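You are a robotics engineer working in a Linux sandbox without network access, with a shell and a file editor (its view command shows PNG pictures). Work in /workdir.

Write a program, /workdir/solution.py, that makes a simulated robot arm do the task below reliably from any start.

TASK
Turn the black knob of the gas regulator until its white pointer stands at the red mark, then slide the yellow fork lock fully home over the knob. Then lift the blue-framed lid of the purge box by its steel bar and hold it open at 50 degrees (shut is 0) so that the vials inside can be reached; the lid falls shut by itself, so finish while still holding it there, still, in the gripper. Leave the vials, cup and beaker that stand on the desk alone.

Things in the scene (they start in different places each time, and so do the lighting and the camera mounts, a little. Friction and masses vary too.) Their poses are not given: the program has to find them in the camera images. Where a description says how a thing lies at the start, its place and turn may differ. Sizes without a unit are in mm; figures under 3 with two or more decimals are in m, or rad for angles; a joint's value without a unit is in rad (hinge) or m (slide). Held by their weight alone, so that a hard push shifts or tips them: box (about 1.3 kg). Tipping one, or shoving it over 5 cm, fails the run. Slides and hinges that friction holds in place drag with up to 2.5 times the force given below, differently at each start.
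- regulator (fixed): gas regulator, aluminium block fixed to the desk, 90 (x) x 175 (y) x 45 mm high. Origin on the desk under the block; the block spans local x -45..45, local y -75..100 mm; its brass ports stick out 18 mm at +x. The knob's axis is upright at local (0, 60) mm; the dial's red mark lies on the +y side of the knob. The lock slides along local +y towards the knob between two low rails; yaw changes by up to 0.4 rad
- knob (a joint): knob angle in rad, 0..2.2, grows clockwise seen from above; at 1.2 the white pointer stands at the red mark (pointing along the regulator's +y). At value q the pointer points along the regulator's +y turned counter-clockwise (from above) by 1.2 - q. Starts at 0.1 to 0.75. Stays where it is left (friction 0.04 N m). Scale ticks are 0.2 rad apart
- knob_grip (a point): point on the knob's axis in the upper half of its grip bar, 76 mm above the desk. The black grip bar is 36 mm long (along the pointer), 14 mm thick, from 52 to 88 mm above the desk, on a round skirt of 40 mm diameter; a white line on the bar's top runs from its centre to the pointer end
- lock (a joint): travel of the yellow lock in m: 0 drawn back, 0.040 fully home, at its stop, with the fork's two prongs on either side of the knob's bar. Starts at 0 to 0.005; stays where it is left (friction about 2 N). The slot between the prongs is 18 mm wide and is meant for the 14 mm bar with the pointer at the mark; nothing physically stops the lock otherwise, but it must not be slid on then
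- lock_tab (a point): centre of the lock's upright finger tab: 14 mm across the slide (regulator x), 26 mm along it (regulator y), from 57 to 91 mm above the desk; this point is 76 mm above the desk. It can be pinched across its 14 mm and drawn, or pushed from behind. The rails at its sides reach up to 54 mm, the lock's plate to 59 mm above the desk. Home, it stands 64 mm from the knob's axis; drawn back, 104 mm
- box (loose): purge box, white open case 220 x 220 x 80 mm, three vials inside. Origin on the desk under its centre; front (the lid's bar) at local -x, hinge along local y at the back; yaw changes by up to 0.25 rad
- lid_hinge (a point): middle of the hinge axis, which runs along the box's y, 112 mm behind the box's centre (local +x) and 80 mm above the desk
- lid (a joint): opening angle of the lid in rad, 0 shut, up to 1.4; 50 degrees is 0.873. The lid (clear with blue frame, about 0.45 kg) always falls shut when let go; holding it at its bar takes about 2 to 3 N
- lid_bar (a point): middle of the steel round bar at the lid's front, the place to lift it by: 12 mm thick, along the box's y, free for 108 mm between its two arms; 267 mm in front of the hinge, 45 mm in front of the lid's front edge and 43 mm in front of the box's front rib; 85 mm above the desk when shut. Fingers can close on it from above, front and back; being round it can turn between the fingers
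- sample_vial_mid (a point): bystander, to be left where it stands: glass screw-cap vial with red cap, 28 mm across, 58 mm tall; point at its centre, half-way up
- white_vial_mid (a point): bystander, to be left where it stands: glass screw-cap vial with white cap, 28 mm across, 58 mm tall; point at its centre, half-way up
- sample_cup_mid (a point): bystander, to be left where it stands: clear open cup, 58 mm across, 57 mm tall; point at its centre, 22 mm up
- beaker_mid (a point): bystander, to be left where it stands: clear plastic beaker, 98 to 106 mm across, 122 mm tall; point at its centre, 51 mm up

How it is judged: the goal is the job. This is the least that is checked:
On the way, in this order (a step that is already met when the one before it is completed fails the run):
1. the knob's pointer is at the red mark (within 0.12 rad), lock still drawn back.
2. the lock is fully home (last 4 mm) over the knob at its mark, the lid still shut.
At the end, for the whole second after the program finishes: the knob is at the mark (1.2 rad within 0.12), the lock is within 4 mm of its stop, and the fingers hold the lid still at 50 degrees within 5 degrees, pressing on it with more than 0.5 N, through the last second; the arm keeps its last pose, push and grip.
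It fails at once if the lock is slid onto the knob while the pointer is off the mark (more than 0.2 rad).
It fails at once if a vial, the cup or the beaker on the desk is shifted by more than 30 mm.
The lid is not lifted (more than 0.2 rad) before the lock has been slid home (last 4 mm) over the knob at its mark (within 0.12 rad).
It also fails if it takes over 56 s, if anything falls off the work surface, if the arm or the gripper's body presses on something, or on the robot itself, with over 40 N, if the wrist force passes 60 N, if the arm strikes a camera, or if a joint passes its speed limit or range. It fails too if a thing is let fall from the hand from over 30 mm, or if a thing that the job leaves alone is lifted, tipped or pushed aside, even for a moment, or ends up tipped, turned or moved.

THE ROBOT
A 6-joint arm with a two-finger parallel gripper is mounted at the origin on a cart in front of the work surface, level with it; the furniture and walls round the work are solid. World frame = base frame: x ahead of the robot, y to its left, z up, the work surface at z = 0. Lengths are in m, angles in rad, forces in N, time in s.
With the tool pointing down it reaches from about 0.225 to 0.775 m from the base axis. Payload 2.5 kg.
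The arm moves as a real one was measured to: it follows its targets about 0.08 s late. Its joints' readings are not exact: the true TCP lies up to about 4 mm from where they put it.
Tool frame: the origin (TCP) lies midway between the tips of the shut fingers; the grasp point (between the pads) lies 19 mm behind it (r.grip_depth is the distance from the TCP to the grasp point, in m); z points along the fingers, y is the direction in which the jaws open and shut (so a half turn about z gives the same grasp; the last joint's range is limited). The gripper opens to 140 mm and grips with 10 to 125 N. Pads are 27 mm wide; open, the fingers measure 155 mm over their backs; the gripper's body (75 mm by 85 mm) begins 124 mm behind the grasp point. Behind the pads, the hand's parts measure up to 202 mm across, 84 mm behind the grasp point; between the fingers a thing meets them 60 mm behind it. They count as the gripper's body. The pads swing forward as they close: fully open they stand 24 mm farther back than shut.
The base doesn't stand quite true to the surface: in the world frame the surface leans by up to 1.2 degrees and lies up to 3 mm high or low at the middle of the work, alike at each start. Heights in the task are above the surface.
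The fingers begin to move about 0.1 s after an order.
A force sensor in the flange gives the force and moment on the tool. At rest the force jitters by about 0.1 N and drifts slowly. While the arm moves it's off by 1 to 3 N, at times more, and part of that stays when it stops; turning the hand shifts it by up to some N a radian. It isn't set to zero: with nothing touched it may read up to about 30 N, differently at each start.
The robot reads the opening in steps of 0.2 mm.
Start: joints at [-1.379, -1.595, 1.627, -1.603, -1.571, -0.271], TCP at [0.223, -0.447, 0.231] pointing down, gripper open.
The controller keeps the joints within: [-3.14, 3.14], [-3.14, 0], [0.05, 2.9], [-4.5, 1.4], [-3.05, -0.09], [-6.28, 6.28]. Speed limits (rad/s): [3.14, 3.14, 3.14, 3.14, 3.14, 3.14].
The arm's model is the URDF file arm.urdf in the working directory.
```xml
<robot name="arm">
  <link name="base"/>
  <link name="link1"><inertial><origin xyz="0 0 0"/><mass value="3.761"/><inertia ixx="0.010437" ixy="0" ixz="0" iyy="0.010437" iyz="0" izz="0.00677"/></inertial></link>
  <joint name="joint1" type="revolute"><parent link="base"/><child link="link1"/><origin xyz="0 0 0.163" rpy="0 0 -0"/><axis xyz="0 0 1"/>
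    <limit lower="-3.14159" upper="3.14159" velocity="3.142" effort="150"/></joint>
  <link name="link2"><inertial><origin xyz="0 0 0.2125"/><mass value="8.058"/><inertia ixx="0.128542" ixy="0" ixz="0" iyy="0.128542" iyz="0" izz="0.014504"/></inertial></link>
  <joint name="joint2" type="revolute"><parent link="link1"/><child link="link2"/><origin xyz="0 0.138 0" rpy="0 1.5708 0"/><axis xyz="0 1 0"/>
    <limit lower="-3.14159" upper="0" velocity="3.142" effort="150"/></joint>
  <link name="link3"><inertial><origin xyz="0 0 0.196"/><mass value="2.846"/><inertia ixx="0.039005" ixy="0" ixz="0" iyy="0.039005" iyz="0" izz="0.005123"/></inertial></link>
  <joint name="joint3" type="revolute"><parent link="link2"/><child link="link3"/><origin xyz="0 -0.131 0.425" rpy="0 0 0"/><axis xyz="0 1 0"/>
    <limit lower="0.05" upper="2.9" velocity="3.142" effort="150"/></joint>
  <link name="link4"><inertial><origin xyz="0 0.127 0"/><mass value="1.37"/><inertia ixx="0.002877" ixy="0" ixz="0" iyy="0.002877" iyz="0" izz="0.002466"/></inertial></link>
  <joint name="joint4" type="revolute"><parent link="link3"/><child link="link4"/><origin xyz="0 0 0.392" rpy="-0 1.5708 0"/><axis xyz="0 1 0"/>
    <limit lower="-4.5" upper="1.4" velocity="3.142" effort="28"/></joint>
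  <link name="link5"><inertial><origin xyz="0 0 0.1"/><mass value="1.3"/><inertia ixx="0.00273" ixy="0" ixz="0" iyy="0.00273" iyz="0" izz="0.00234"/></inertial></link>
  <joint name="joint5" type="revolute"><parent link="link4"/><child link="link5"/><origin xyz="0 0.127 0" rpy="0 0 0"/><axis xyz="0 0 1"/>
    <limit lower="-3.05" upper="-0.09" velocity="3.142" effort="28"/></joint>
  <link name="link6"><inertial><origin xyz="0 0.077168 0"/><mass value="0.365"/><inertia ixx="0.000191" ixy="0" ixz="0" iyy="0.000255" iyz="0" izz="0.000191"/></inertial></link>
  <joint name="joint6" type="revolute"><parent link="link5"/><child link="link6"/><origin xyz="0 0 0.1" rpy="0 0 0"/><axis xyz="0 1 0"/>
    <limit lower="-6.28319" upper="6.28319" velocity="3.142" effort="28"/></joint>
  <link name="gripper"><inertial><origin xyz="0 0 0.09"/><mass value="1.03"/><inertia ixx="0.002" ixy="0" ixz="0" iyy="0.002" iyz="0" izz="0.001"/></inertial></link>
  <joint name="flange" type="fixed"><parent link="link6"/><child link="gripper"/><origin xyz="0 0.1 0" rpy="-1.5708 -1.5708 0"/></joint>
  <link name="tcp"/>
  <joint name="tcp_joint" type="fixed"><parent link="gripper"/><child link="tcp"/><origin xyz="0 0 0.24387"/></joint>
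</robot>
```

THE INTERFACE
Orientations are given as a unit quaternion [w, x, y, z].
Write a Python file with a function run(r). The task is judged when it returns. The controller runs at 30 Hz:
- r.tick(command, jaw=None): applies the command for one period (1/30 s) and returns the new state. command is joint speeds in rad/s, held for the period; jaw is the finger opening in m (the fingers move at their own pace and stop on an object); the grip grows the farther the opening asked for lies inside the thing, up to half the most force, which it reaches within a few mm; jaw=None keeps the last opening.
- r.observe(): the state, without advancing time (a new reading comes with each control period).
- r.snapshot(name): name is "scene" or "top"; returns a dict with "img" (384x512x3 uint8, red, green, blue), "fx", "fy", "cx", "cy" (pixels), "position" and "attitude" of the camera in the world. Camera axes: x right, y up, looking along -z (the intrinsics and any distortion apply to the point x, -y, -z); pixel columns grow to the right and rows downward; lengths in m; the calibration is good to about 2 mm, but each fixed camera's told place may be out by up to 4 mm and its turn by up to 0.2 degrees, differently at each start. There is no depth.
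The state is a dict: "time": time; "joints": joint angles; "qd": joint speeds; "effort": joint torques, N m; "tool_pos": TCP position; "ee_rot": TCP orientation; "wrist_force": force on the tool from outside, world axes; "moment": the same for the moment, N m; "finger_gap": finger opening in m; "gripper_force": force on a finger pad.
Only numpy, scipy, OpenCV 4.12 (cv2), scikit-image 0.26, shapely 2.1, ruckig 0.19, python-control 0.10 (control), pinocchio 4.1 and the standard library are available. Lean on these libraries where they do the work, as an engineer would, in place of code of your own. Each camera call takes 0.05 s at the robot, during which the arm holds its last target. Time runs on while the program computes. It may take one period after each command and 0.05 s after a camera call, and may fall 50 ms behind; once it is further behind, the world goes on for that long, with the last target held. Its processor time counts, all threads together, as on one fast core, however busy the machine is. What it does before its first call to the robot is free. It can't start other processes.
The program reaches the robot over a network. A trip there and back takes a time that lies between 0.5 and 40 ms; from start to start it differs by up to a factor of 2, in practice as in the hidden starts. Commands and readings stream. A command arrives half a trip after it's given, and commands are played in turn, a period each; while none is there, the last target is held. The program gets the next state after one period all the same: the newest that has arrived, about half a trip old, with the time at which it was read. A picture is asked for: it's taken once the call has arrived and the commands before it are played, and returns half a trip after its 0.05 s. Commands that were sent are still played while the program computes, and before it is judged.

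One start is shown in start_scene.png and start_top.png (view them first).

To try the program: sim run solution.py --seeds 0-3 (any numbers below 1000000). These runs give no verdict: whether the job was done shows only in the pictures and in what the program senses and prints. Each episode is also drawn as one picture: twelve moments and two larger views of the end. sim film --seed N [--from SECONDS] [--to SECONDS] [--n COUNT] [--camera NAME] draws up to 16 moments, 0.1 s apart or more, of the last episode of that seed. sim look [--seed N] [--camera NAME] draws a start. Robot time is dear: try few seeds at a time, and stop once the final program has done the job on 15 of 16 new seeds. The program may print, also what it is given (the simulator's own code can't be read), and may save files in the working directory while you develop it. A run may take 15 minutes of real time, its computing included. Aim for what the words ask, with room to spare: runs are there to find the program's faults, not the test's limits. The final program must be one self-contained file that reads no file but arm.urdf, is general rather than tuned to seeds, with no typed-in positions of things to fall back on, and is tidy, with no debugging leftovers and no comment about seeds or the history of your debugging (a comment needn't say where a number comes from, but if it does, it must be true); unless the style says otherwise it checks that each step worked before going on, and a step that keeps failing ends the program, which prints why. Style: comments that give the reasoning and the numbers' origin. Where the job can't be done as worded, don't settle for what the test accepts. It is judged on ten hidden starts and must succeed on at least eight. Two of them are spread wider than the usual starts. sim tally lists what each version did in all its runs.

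View /workdir/start_scene.png

View /workdir/start_top.png

```bash
cd /workdir; ls -la; sim --help; sim run --help; sim look --help; sim film --help; nproc
```

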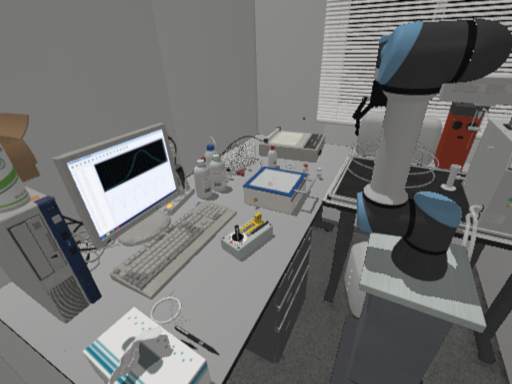

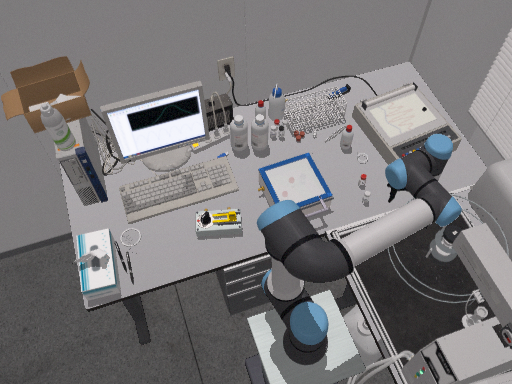

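```text
total 624
drwxr-xr-x  3 agent agent   4096 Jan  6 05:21 .
drwxr-xr-x 23 root  root    4096 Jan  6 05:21 ..
-rw-r--r--  1 agent agent   2854 Jan  1  1970 arm.urdf
drwxr-xr-x  2 agent agent   4096 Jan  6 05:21 pics
-rw-r--r--  1 agent agent 276763 Jan  1  1970 start_scene.png
-rw-r--r--  1 agent agent 342729 Jan  1  1970 start_top.png
usage: sim [-h] {run,look,film,tally} ...

positional arguments:
  {run,look,film,tally}

options:
  -h, --help            show this help message and exit
usage: sim run [-h] [--seeds SEEDS] [--film] program

positional arguments:
  program

options:
  -h, --help     show this help message and exit
  --seeds SEEDS
  --film
usage: sim look [-h] [--seed SEED] [--camera CAMERA]

options:
  -h, --help       show this help message and exit
  --seed SEED
  --camera CAMERA
usage: sim film [-h] [--seed SEED] [--from START] [--to STOP] [--n N]
                [--camera CAMERA]

options:
  -h, --help       show this help message and exit
  --seed SEED
  --from START
  --to STOP
  --n N
  --camera CAMERA
4
```

```bash
cd /workdir; ls pics; mkdir -p dev; cat > dev/cap.py <<'E'
import numpy as np, pickle, time, os
def run(r):
    s=r.observe(); print(s, r.grip_depth, [a for a in dir(r) if not a.startswith('_')])
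    d={}
    for n in ('scene','top'):
        d[n]=r.snapshot(n); print({k:v for k,v in d[n].items() if k!='img'})
    d['top2']=r.snapshot('top')
    print(os.getcwd())
    pickle.dump(d,open('dev/cap_%d.pkl'%int(time.time()*1000),'wb'))
E
time sim run dev/cap.py --seeds 0-1; ls dev pics; sim look --seed 2; sim tally
```

```bash
cd /workdir; python3 -c "
import cv2
a=cv2.imread('start_scene.png');b=cv2.imread('start_top.png');print(a.shape)
cv2.imwrite('dev/a.png',cv2.resize(a[150:270,200:340],None,fx=8,fy=8,interpolation=cv2.INTER_CUBIC))
cv2.imwrite('dev/b.png',cv2.resize(b[140:250,185:345],None,fx=8,fy=8,interpolation=cv2.INTER_CUBIC))
"
```

View /workdir/dev/a.png

View /workdir/dev/b.png

```text
seed 0: ran (1.47 s)
  peaks (forces smoothed over 0.04 s; joint_speed as a share of its limit): {'wrist_N': 0.02, 'joint_speed': 0.0}
  printed:
    {'time': 0.0, 'joints': array([-1.379304, -1.5945  ,  1.6272  , -1.6035  , -1.5708  , -0.271308]), 'qd': array([ 0.00037254, -0.00038998, -0.00104936, -0.00011254, -0.00066176,
           -0.00043036]), 'effort': array([ 1.14450043e-01, -2.20259663e+01, -2.37351862e+01, -2.70853311e+00,
            1.36735147e-02,  1.62296088e-02]), 'tool_pos': array([ 0.2232321 , -0.4474102 ,  0.23119886]), 'ee_rot': array([ 2.59528020e-06,  8.50428011e-01, -5.26091436e-01, -1.03627037e-07]), 'wrist_force': array([ 2.91262806,  5.3640797 , -8.9699067 ]), 'moment': array([ 0.16811074, -0.01594144,  0.04650369]), 'gripper_force': 0.0, 'finger_gap': 0.139932} 0.0188 ['MotionError', 'grip_depth', 'observe', 'snapshot', 'tick']
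    {'fx': 254.7926057511187, 'fy': 254.7926057511187, 'cx': 261.3973919619535, 'cy': 188.1213745977373, 'position': array([0.17033509, 0.72233597, 0.60389133]), 'attitude': array([-0.18384542, -0.11094475,  0.47957293,  0.85082427])}
    {'fx': 505.9865114660192, 'fy': 505.9865114660192, 'cx': 259.485438400908, 'cy': 194.39303269481405, 'position': array([-0.38108058,  0.31742821,  1.72826749]), 'attitude': array([-0.54679643, -0.15604845,  0.22496126,  0.79123636])}
    /workdir
seed 1: ran (1.47 s)
  peaks (forces smoothed over 0.04 s; joint_speed as a share of its limit): {'wrist_N': 0.02, 'joint_speed': 0.0}
  printed:
    {'time': 0.0, 'joints': array([-1.379304, -1.5945  ,  1.6272  , -1.6035  , -1.5708  , -0.271296]), 'qd': array([-0.00033798,  0.00011089, -0.00089782,  0.00027232,  0.00131539,
            0.00046615]), 'effort': array([  0.12320477, -22.07890604, -23.71520488,  -2.70253762,
             0.05828564,   0.03767629]), 'tool_pos': array([ 0.2232321 , -0.4474102 ,  0.23119886]), 'ee_rot': array([ 2.59528082e-06,  8.50424854e-01, -5.26096538e-01, -1.03611465e-07]), 'wrist_force': array([ 0.73415431, -5.2805664 , -2.31751306]), 'moment': array([0.02490594, 0.01184028, 0.00254698]), 'gripper_force': 0.0, 'finger_gap': 0.139932} 0.0188 ['MotionError', 'grip_depth', 'observe', 'snapshot', 'tick']
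    {'fx': 254.7926057511187, 'fy': 254.7926057511187, 'cx': 261.3973919619535, 'cy': 188.1213745977373, 'position': array([0.18571131, 0.74008838, 0.60842728]), 'attitude': array([-0.20751679, -0.11343952,  0.47549189,  0.84733448])}
    {'fx': 505.9865114660192, 'fy': 505.9865114660192, 'cx': 259.485438400908, 'cy': 194.39303269481405, 'position': array([-0.37887666,  0.3060141 ,  1.72521647]), 'attitude': array([-0.52967662, -0.15373824,  0.21887203,  0.80492376])}
    /workdir
2 run
dev:
cap.py
cap_1799212944429.pkl
cap_1799212944466.pkl

pics:
picture: /workdir/pics/look_1.png
version 1, dev/cap.py: 2 runs, on seeds 0-1; peak wrist force 0 N, highest fall 0 mm, largest shift of a thing to be left alone 0 mm
The program as it stands hasn't run.

real	0m6.839s
user	0m0.029s
sys	0m0.003s
```

```text
(384, 512, 3)
```

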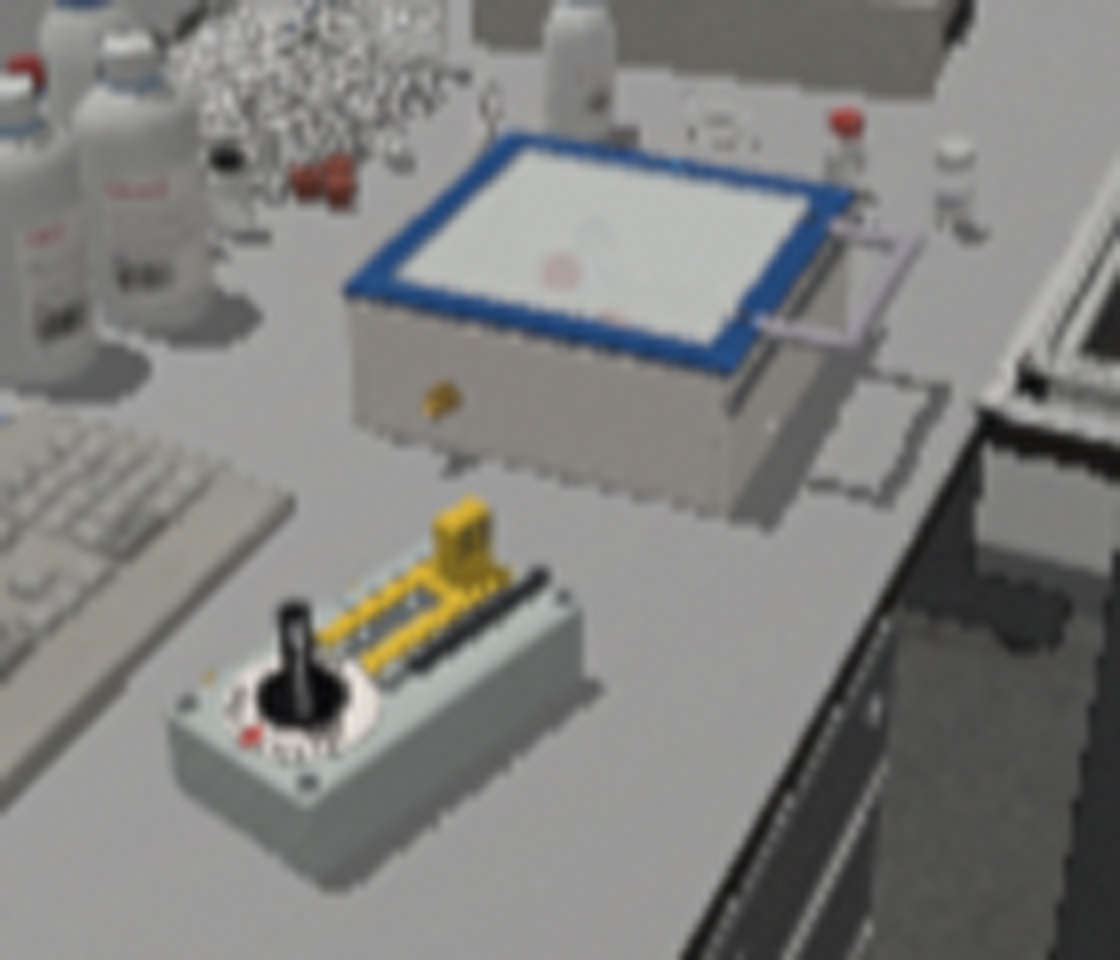

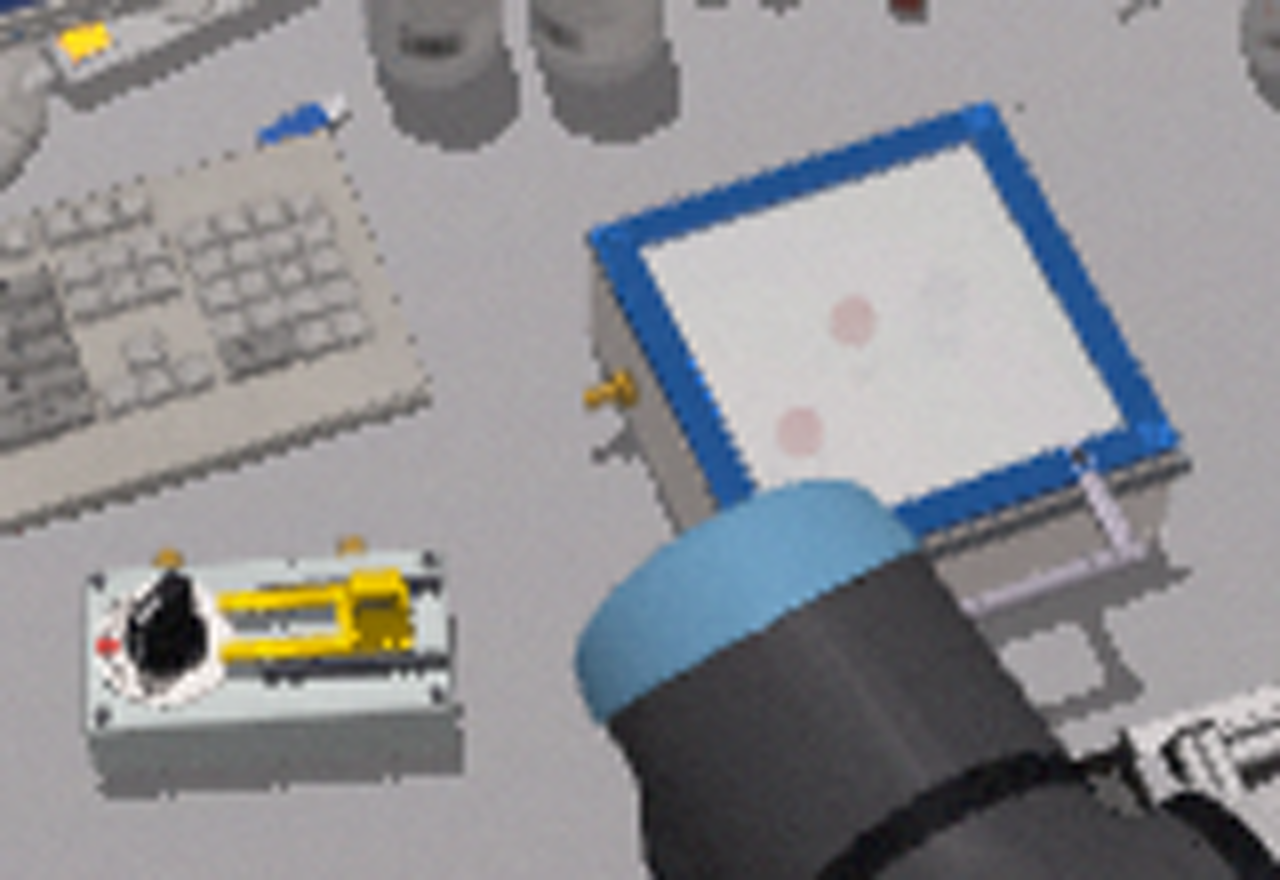

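```bash
cd /workdir; for s in 3 4 5 6 7 8 9 10; do sim look --seed $s; done; python3 -c "
import cv2,glob
for f in sorted(glob.glob('pics/*')): print(f,cv2.imread(f).shape)"; cat arm.urdf | head -5
```

View /workdir/pics/look_1.png

```text
picture: /workdir/pics/look_2.png
picture: /workdir/pics/look_3.png
picture: /workdir/pics/look_4.png
picture: /workdir/pics/look_5.png
picture: /workdir/pics/look_6.png
picture: /workdir/pics/look_7.png
picture: /workdir/pics/look_8.png
picture: /workdir/pics/look_9.png
pics/look_1.png (384, 512, 3)
pics/look_2.png (384, 512, 3)
pics/look_3.png (384, 512, 3)
pics/look_4.png (384, 512, 3)
pics/look_5.png (384, 512, 3)
pics/look_6.png (384, 512, 3)
pics/look_7.png (384, 512, 3)
pics/look_8.png (384, 512, 3)
pics/look_9.png (384, 512, 3)
<robot name="arm">
  <link name="base"/>
  <link name="link1"><inertial><origin xyz="0 0 0"/><mass value="3.761"/><inertia ixx="0.010437" ixy="0" ixz="0" iyy="0.010437" iyz="0" izz="0.00677"/></inertial></link>
  <joint name="joint1" type="revolute"><parent link="base"/><child link="link1"/><origin xyz="0 0 0.163" rpy="0 0 -0"/><axis xyz="0 0 1"/>
    <limit lower="-3.14159" upper="3.14159" velocity="3.142" effort="150"/></joint>
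```

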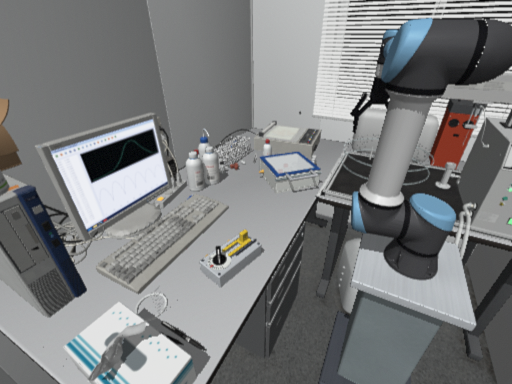

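```bash
cd /workdir; cat > dev/u.py <<'E'
import numpy as np, cv2, pickle, glob
from scipy.spatial.transform import Rotation as Rot
def proj(c,P):
    R=Rot.from_quat(np.roll(c['attitude'],-1)).as_matrix()
    p=(np.asarray(P)-c['position'])@R
    return np.stack([c['cx']+c['fx']*p[...,0]/-p[...,2], c['cy']+c['fy']*p[...,1]/p[...,2]],-1)
def rect(c,z,x0,x1,y0,y1,res):
    xs=np.arange(x1,x0,-res); ys=np.arange(y1,y0,-res)
    X,Y=np.meshgrid(xs,ys,indexing='ij')
    uv=proj(c,np.stack([X,Y,X*0+z],-1)).astype(np.float32)
    return cv2.remap(c['img'],uv[...,0],uv[...,1],cv2.INTER_CUBIC)[...,::-1].copy()
E
python3 -c "
import sys;sys.path.insert(0,'dev')
from u import *
rows=[]
for f in sorted(glob.glob('dev/cap_*.pkl')):
    d=pickle.load(open(f,'rb'))
    print(np.std(d['top']['img'].astype(float)-d['top2']['img']))
    r=[]
    for n in ('top','scene'):
        im=rect(d[n],0.08,0.1,0.9,-0.5,0.6,0.0015)
        for x in np.arange(0.2,0.9,0.1): cv2.putText(im,'%.1f'%x,(0,int((0.9-x)/0.0015)),0,0.4,(0,0,255))
        for y in np.arange(-0.4,0.6,0.1): cv2.putText(im,'|%.1f'%y,(int((0.6-y)/0.0015),12),0,0.4,(0,0,255))
        r.append(im)
    rows.append(np.hstack(r))
cv2.imwrite('dev/a.png',np.vstack(rows))
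ims=[cv2.imread('pics/look_%d.png'%i)[110:310,150:370] for i in range(2,10)]
cv2.imwrite('dev/b.png',cv2.resize(np.vstack([np.hstack(ims[:4]),np.hstack(ims[4:])]),None,fx=2,fy=2,interpolation=cv2.INTER_CUBIC))
"
```

View /workdir/dev/a.png

View /workdir/dev/b.png

```text
2.5177637912052218
2.4531474748268076
```

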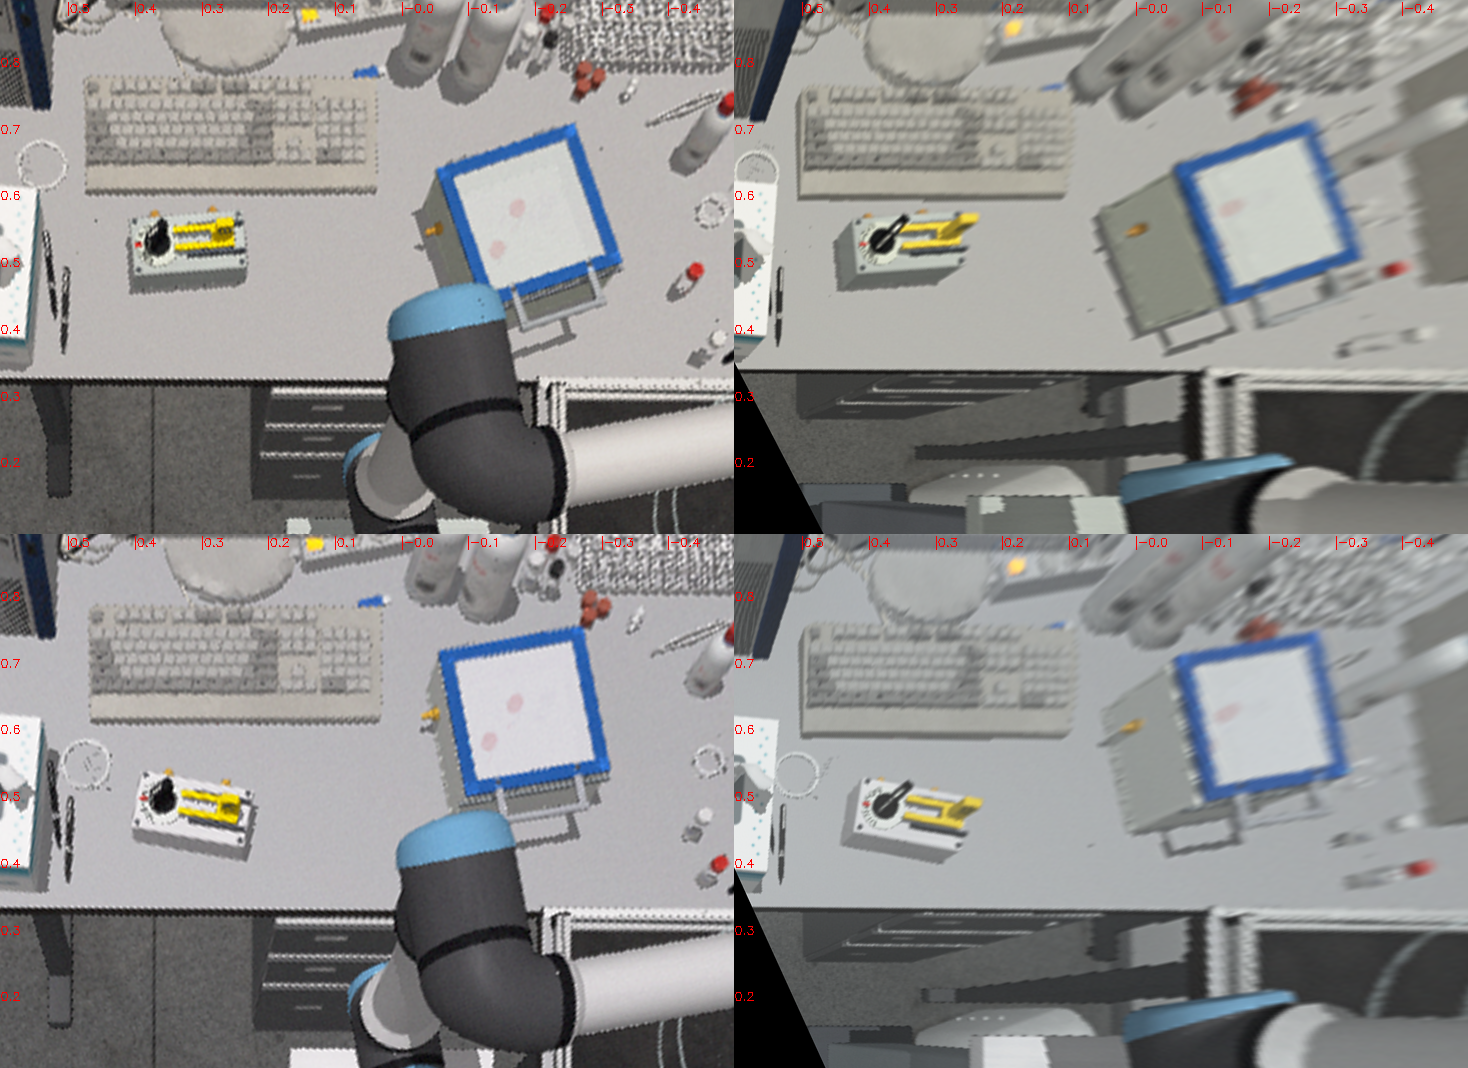

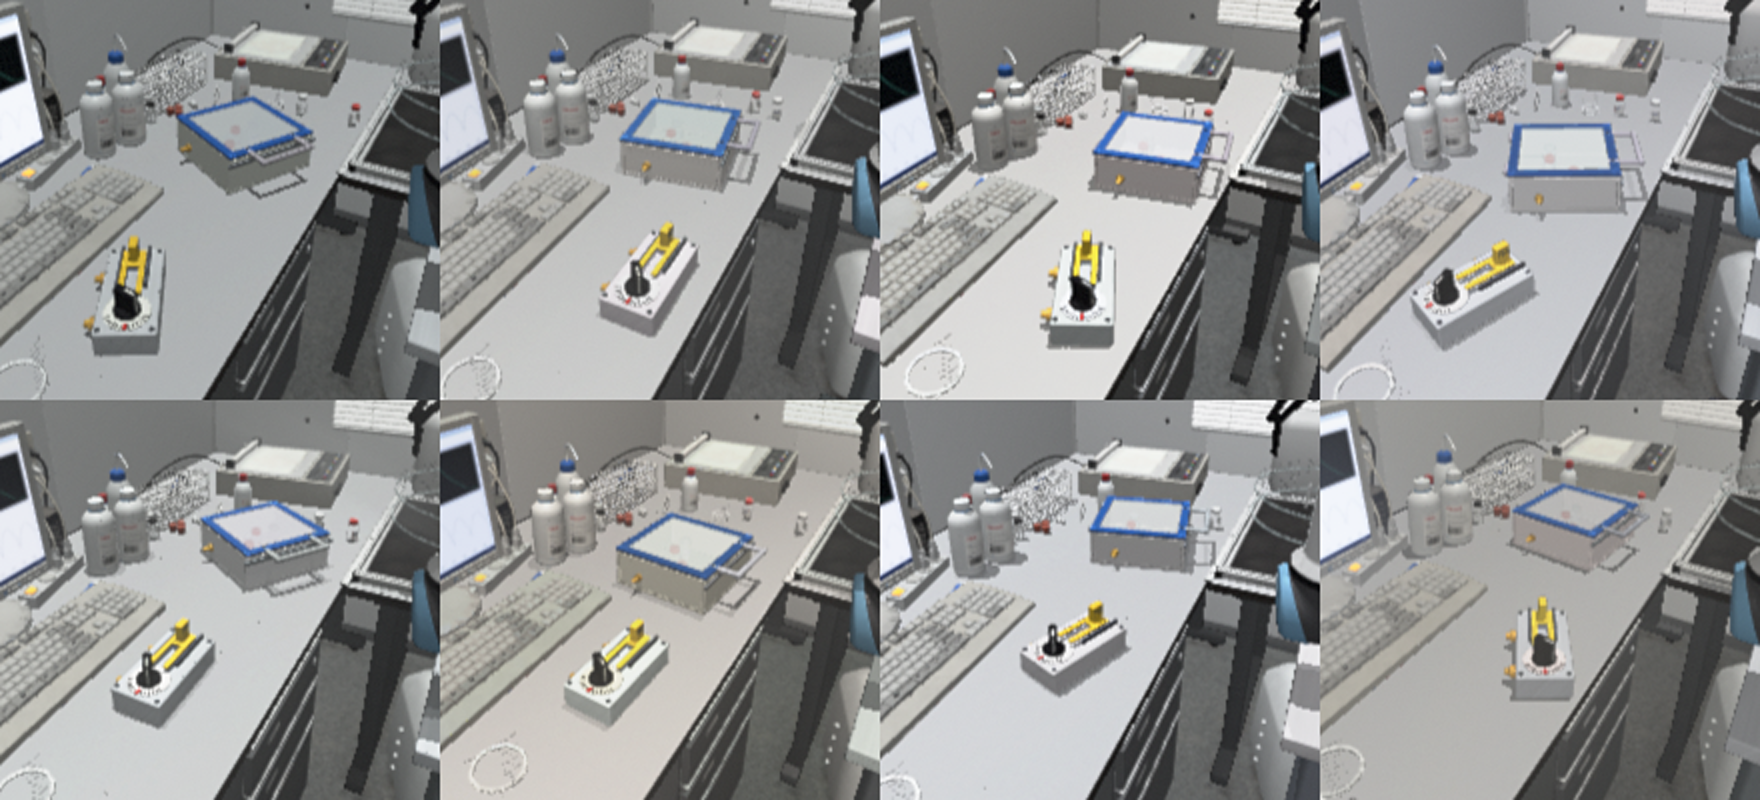

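```bash
cd /workdir; mkdir -p dev/data; rm dev/cap_*.pkl; cat > dev/cap.py <<'E'
import numpy as np, pickle, time, os, hashlib
def run(r):
    d={n:r.snapshot(n) for n in ('scene','top')}
    h=hashlib.md5(d['top']['position'].tobytes()).hexdigest()[:6]
    print(h)
    pickle.dump(d,open('dev/data/%s.pkl'%h,'wb'))
E
sim run dev/cap.py --seeds 0-15 > dev/cap.log; python3 - <<'E'
import re,os
t=open('dev/cap.log').read()
for s,h in re.findall(r'seed (\d+):.*?printed:\s+(\w+)',t,re.S): os.rename('dev/data/%s.pkl'%h,'dev/data/s%02d.pkl'%int(s))
E
ls dev/data; sim look --seed 0 --camera foo
python3 -c "
import sys;sys.path.insert(0,'dev')
from u import *
ims=[];ims2=[]
for f in sorted(glob.glob('dev/data/s*.pkl')):
    d=pickle.load(open(f,'rb'))
    ims.append(rect(d['top'],0.06,0.3,0.8,-0.55,0.6,0.0025))
cv2.imwrite('dev/a.png',np.vstack([np.hstack(ims[i:i+4]) for i in range(0,16,4)]))
"
```

View /workdir/dev/a.png

```text
s00.pkl
s01.pkl
s02.pkl
s03.pkl
s04.pkl
s05.pkl
s06.pkl
s07.pkl
s08.pkl
s09.pkl
s10.pkl
s11.pkl
s12.pkl
s13.pkl
s14.pkl
s15.pkl
refused: cameras: scene, top
```

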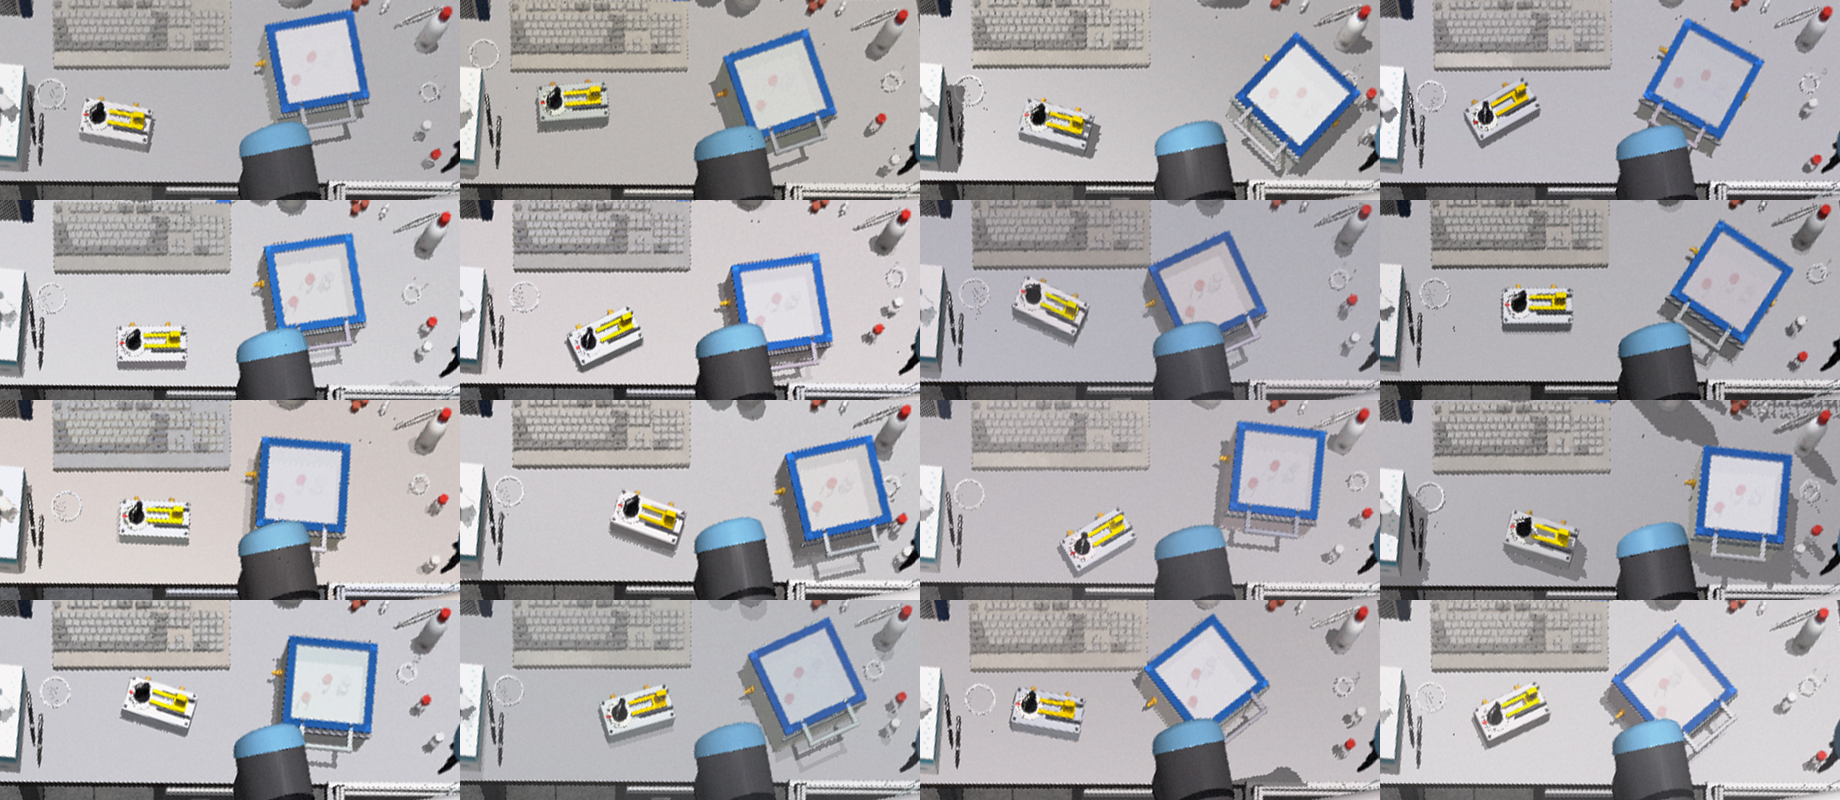

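```bash
cd /workdir; python3 -c "
import sys;sys.path.insert(0,'dev')
from u import *
ims=[];ims2=[]
for s in (2,3,5,6,10,14):
    d=pickle.load(open('dev/data/s%02d.pkl'%s,'rb'))
    for n in ('scene','top'):
        im=d[n]['img'].astype(int)
        m=((np.minimum(im[...,0],im[...,1])-im[...,2])>90).astype(np.uint8)
        k,l,st,c=cv2.connectedComponentsWithStats(cv2.dilate(m,np.ones((3,3))))
        u,v=c[1+np.argmax(st[1:,4])].astype(int)
        ims.append(cv2.resize(d[n]['img'][v-22:v+48,u-42:u+28,::-1],None,fx=6.5,fy=6.5,interpolation=cv2.INTER_CUBIC))
        m=((im[...,2]-im[...,0]>70)&(im[...,0]<70)).astype(np.uint8)
        k,l,st,c=cv2.connectedComponentsWithStats(m)
        u,v=c[1+np.argmax(st[1:,4])].astype(int)
        ims2.append(cv2.resize(d[n]['img'][v-45:v+55,u-50:u+50,::-1],None,fx=4.5,fy=4.5,interpolation=cv2.INTER_CUBIC))
cv2.imwrite('dev/a.png',np.vstack([np.hstack(ims[i:i+4]) for i in range(0,12,4)]))
cv2.imwrite('dev/b.png',np.vstack([np.hstack(ims2[i:i+4]) for i in range(0,12,4)]))
"
```

View /workdir/dev/a.png

View /workdir/dev/b.png

```text
Traceback (most recent call last):
  File "<string>", line 18, in <module>
    cv2.imwrite('dev/b.png',np.vstack([np.hstack(ims2[i:i+4]) for i in range(0,12,4)]))
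                                       ~~~~~~~~~^^^^^^^^^^^^^
ValueError: all the input array dimensions except for the concatenation axis must match exactly, but along dimension 0, the array at index 0 has size 333 and the array at index 1 has size 450
```

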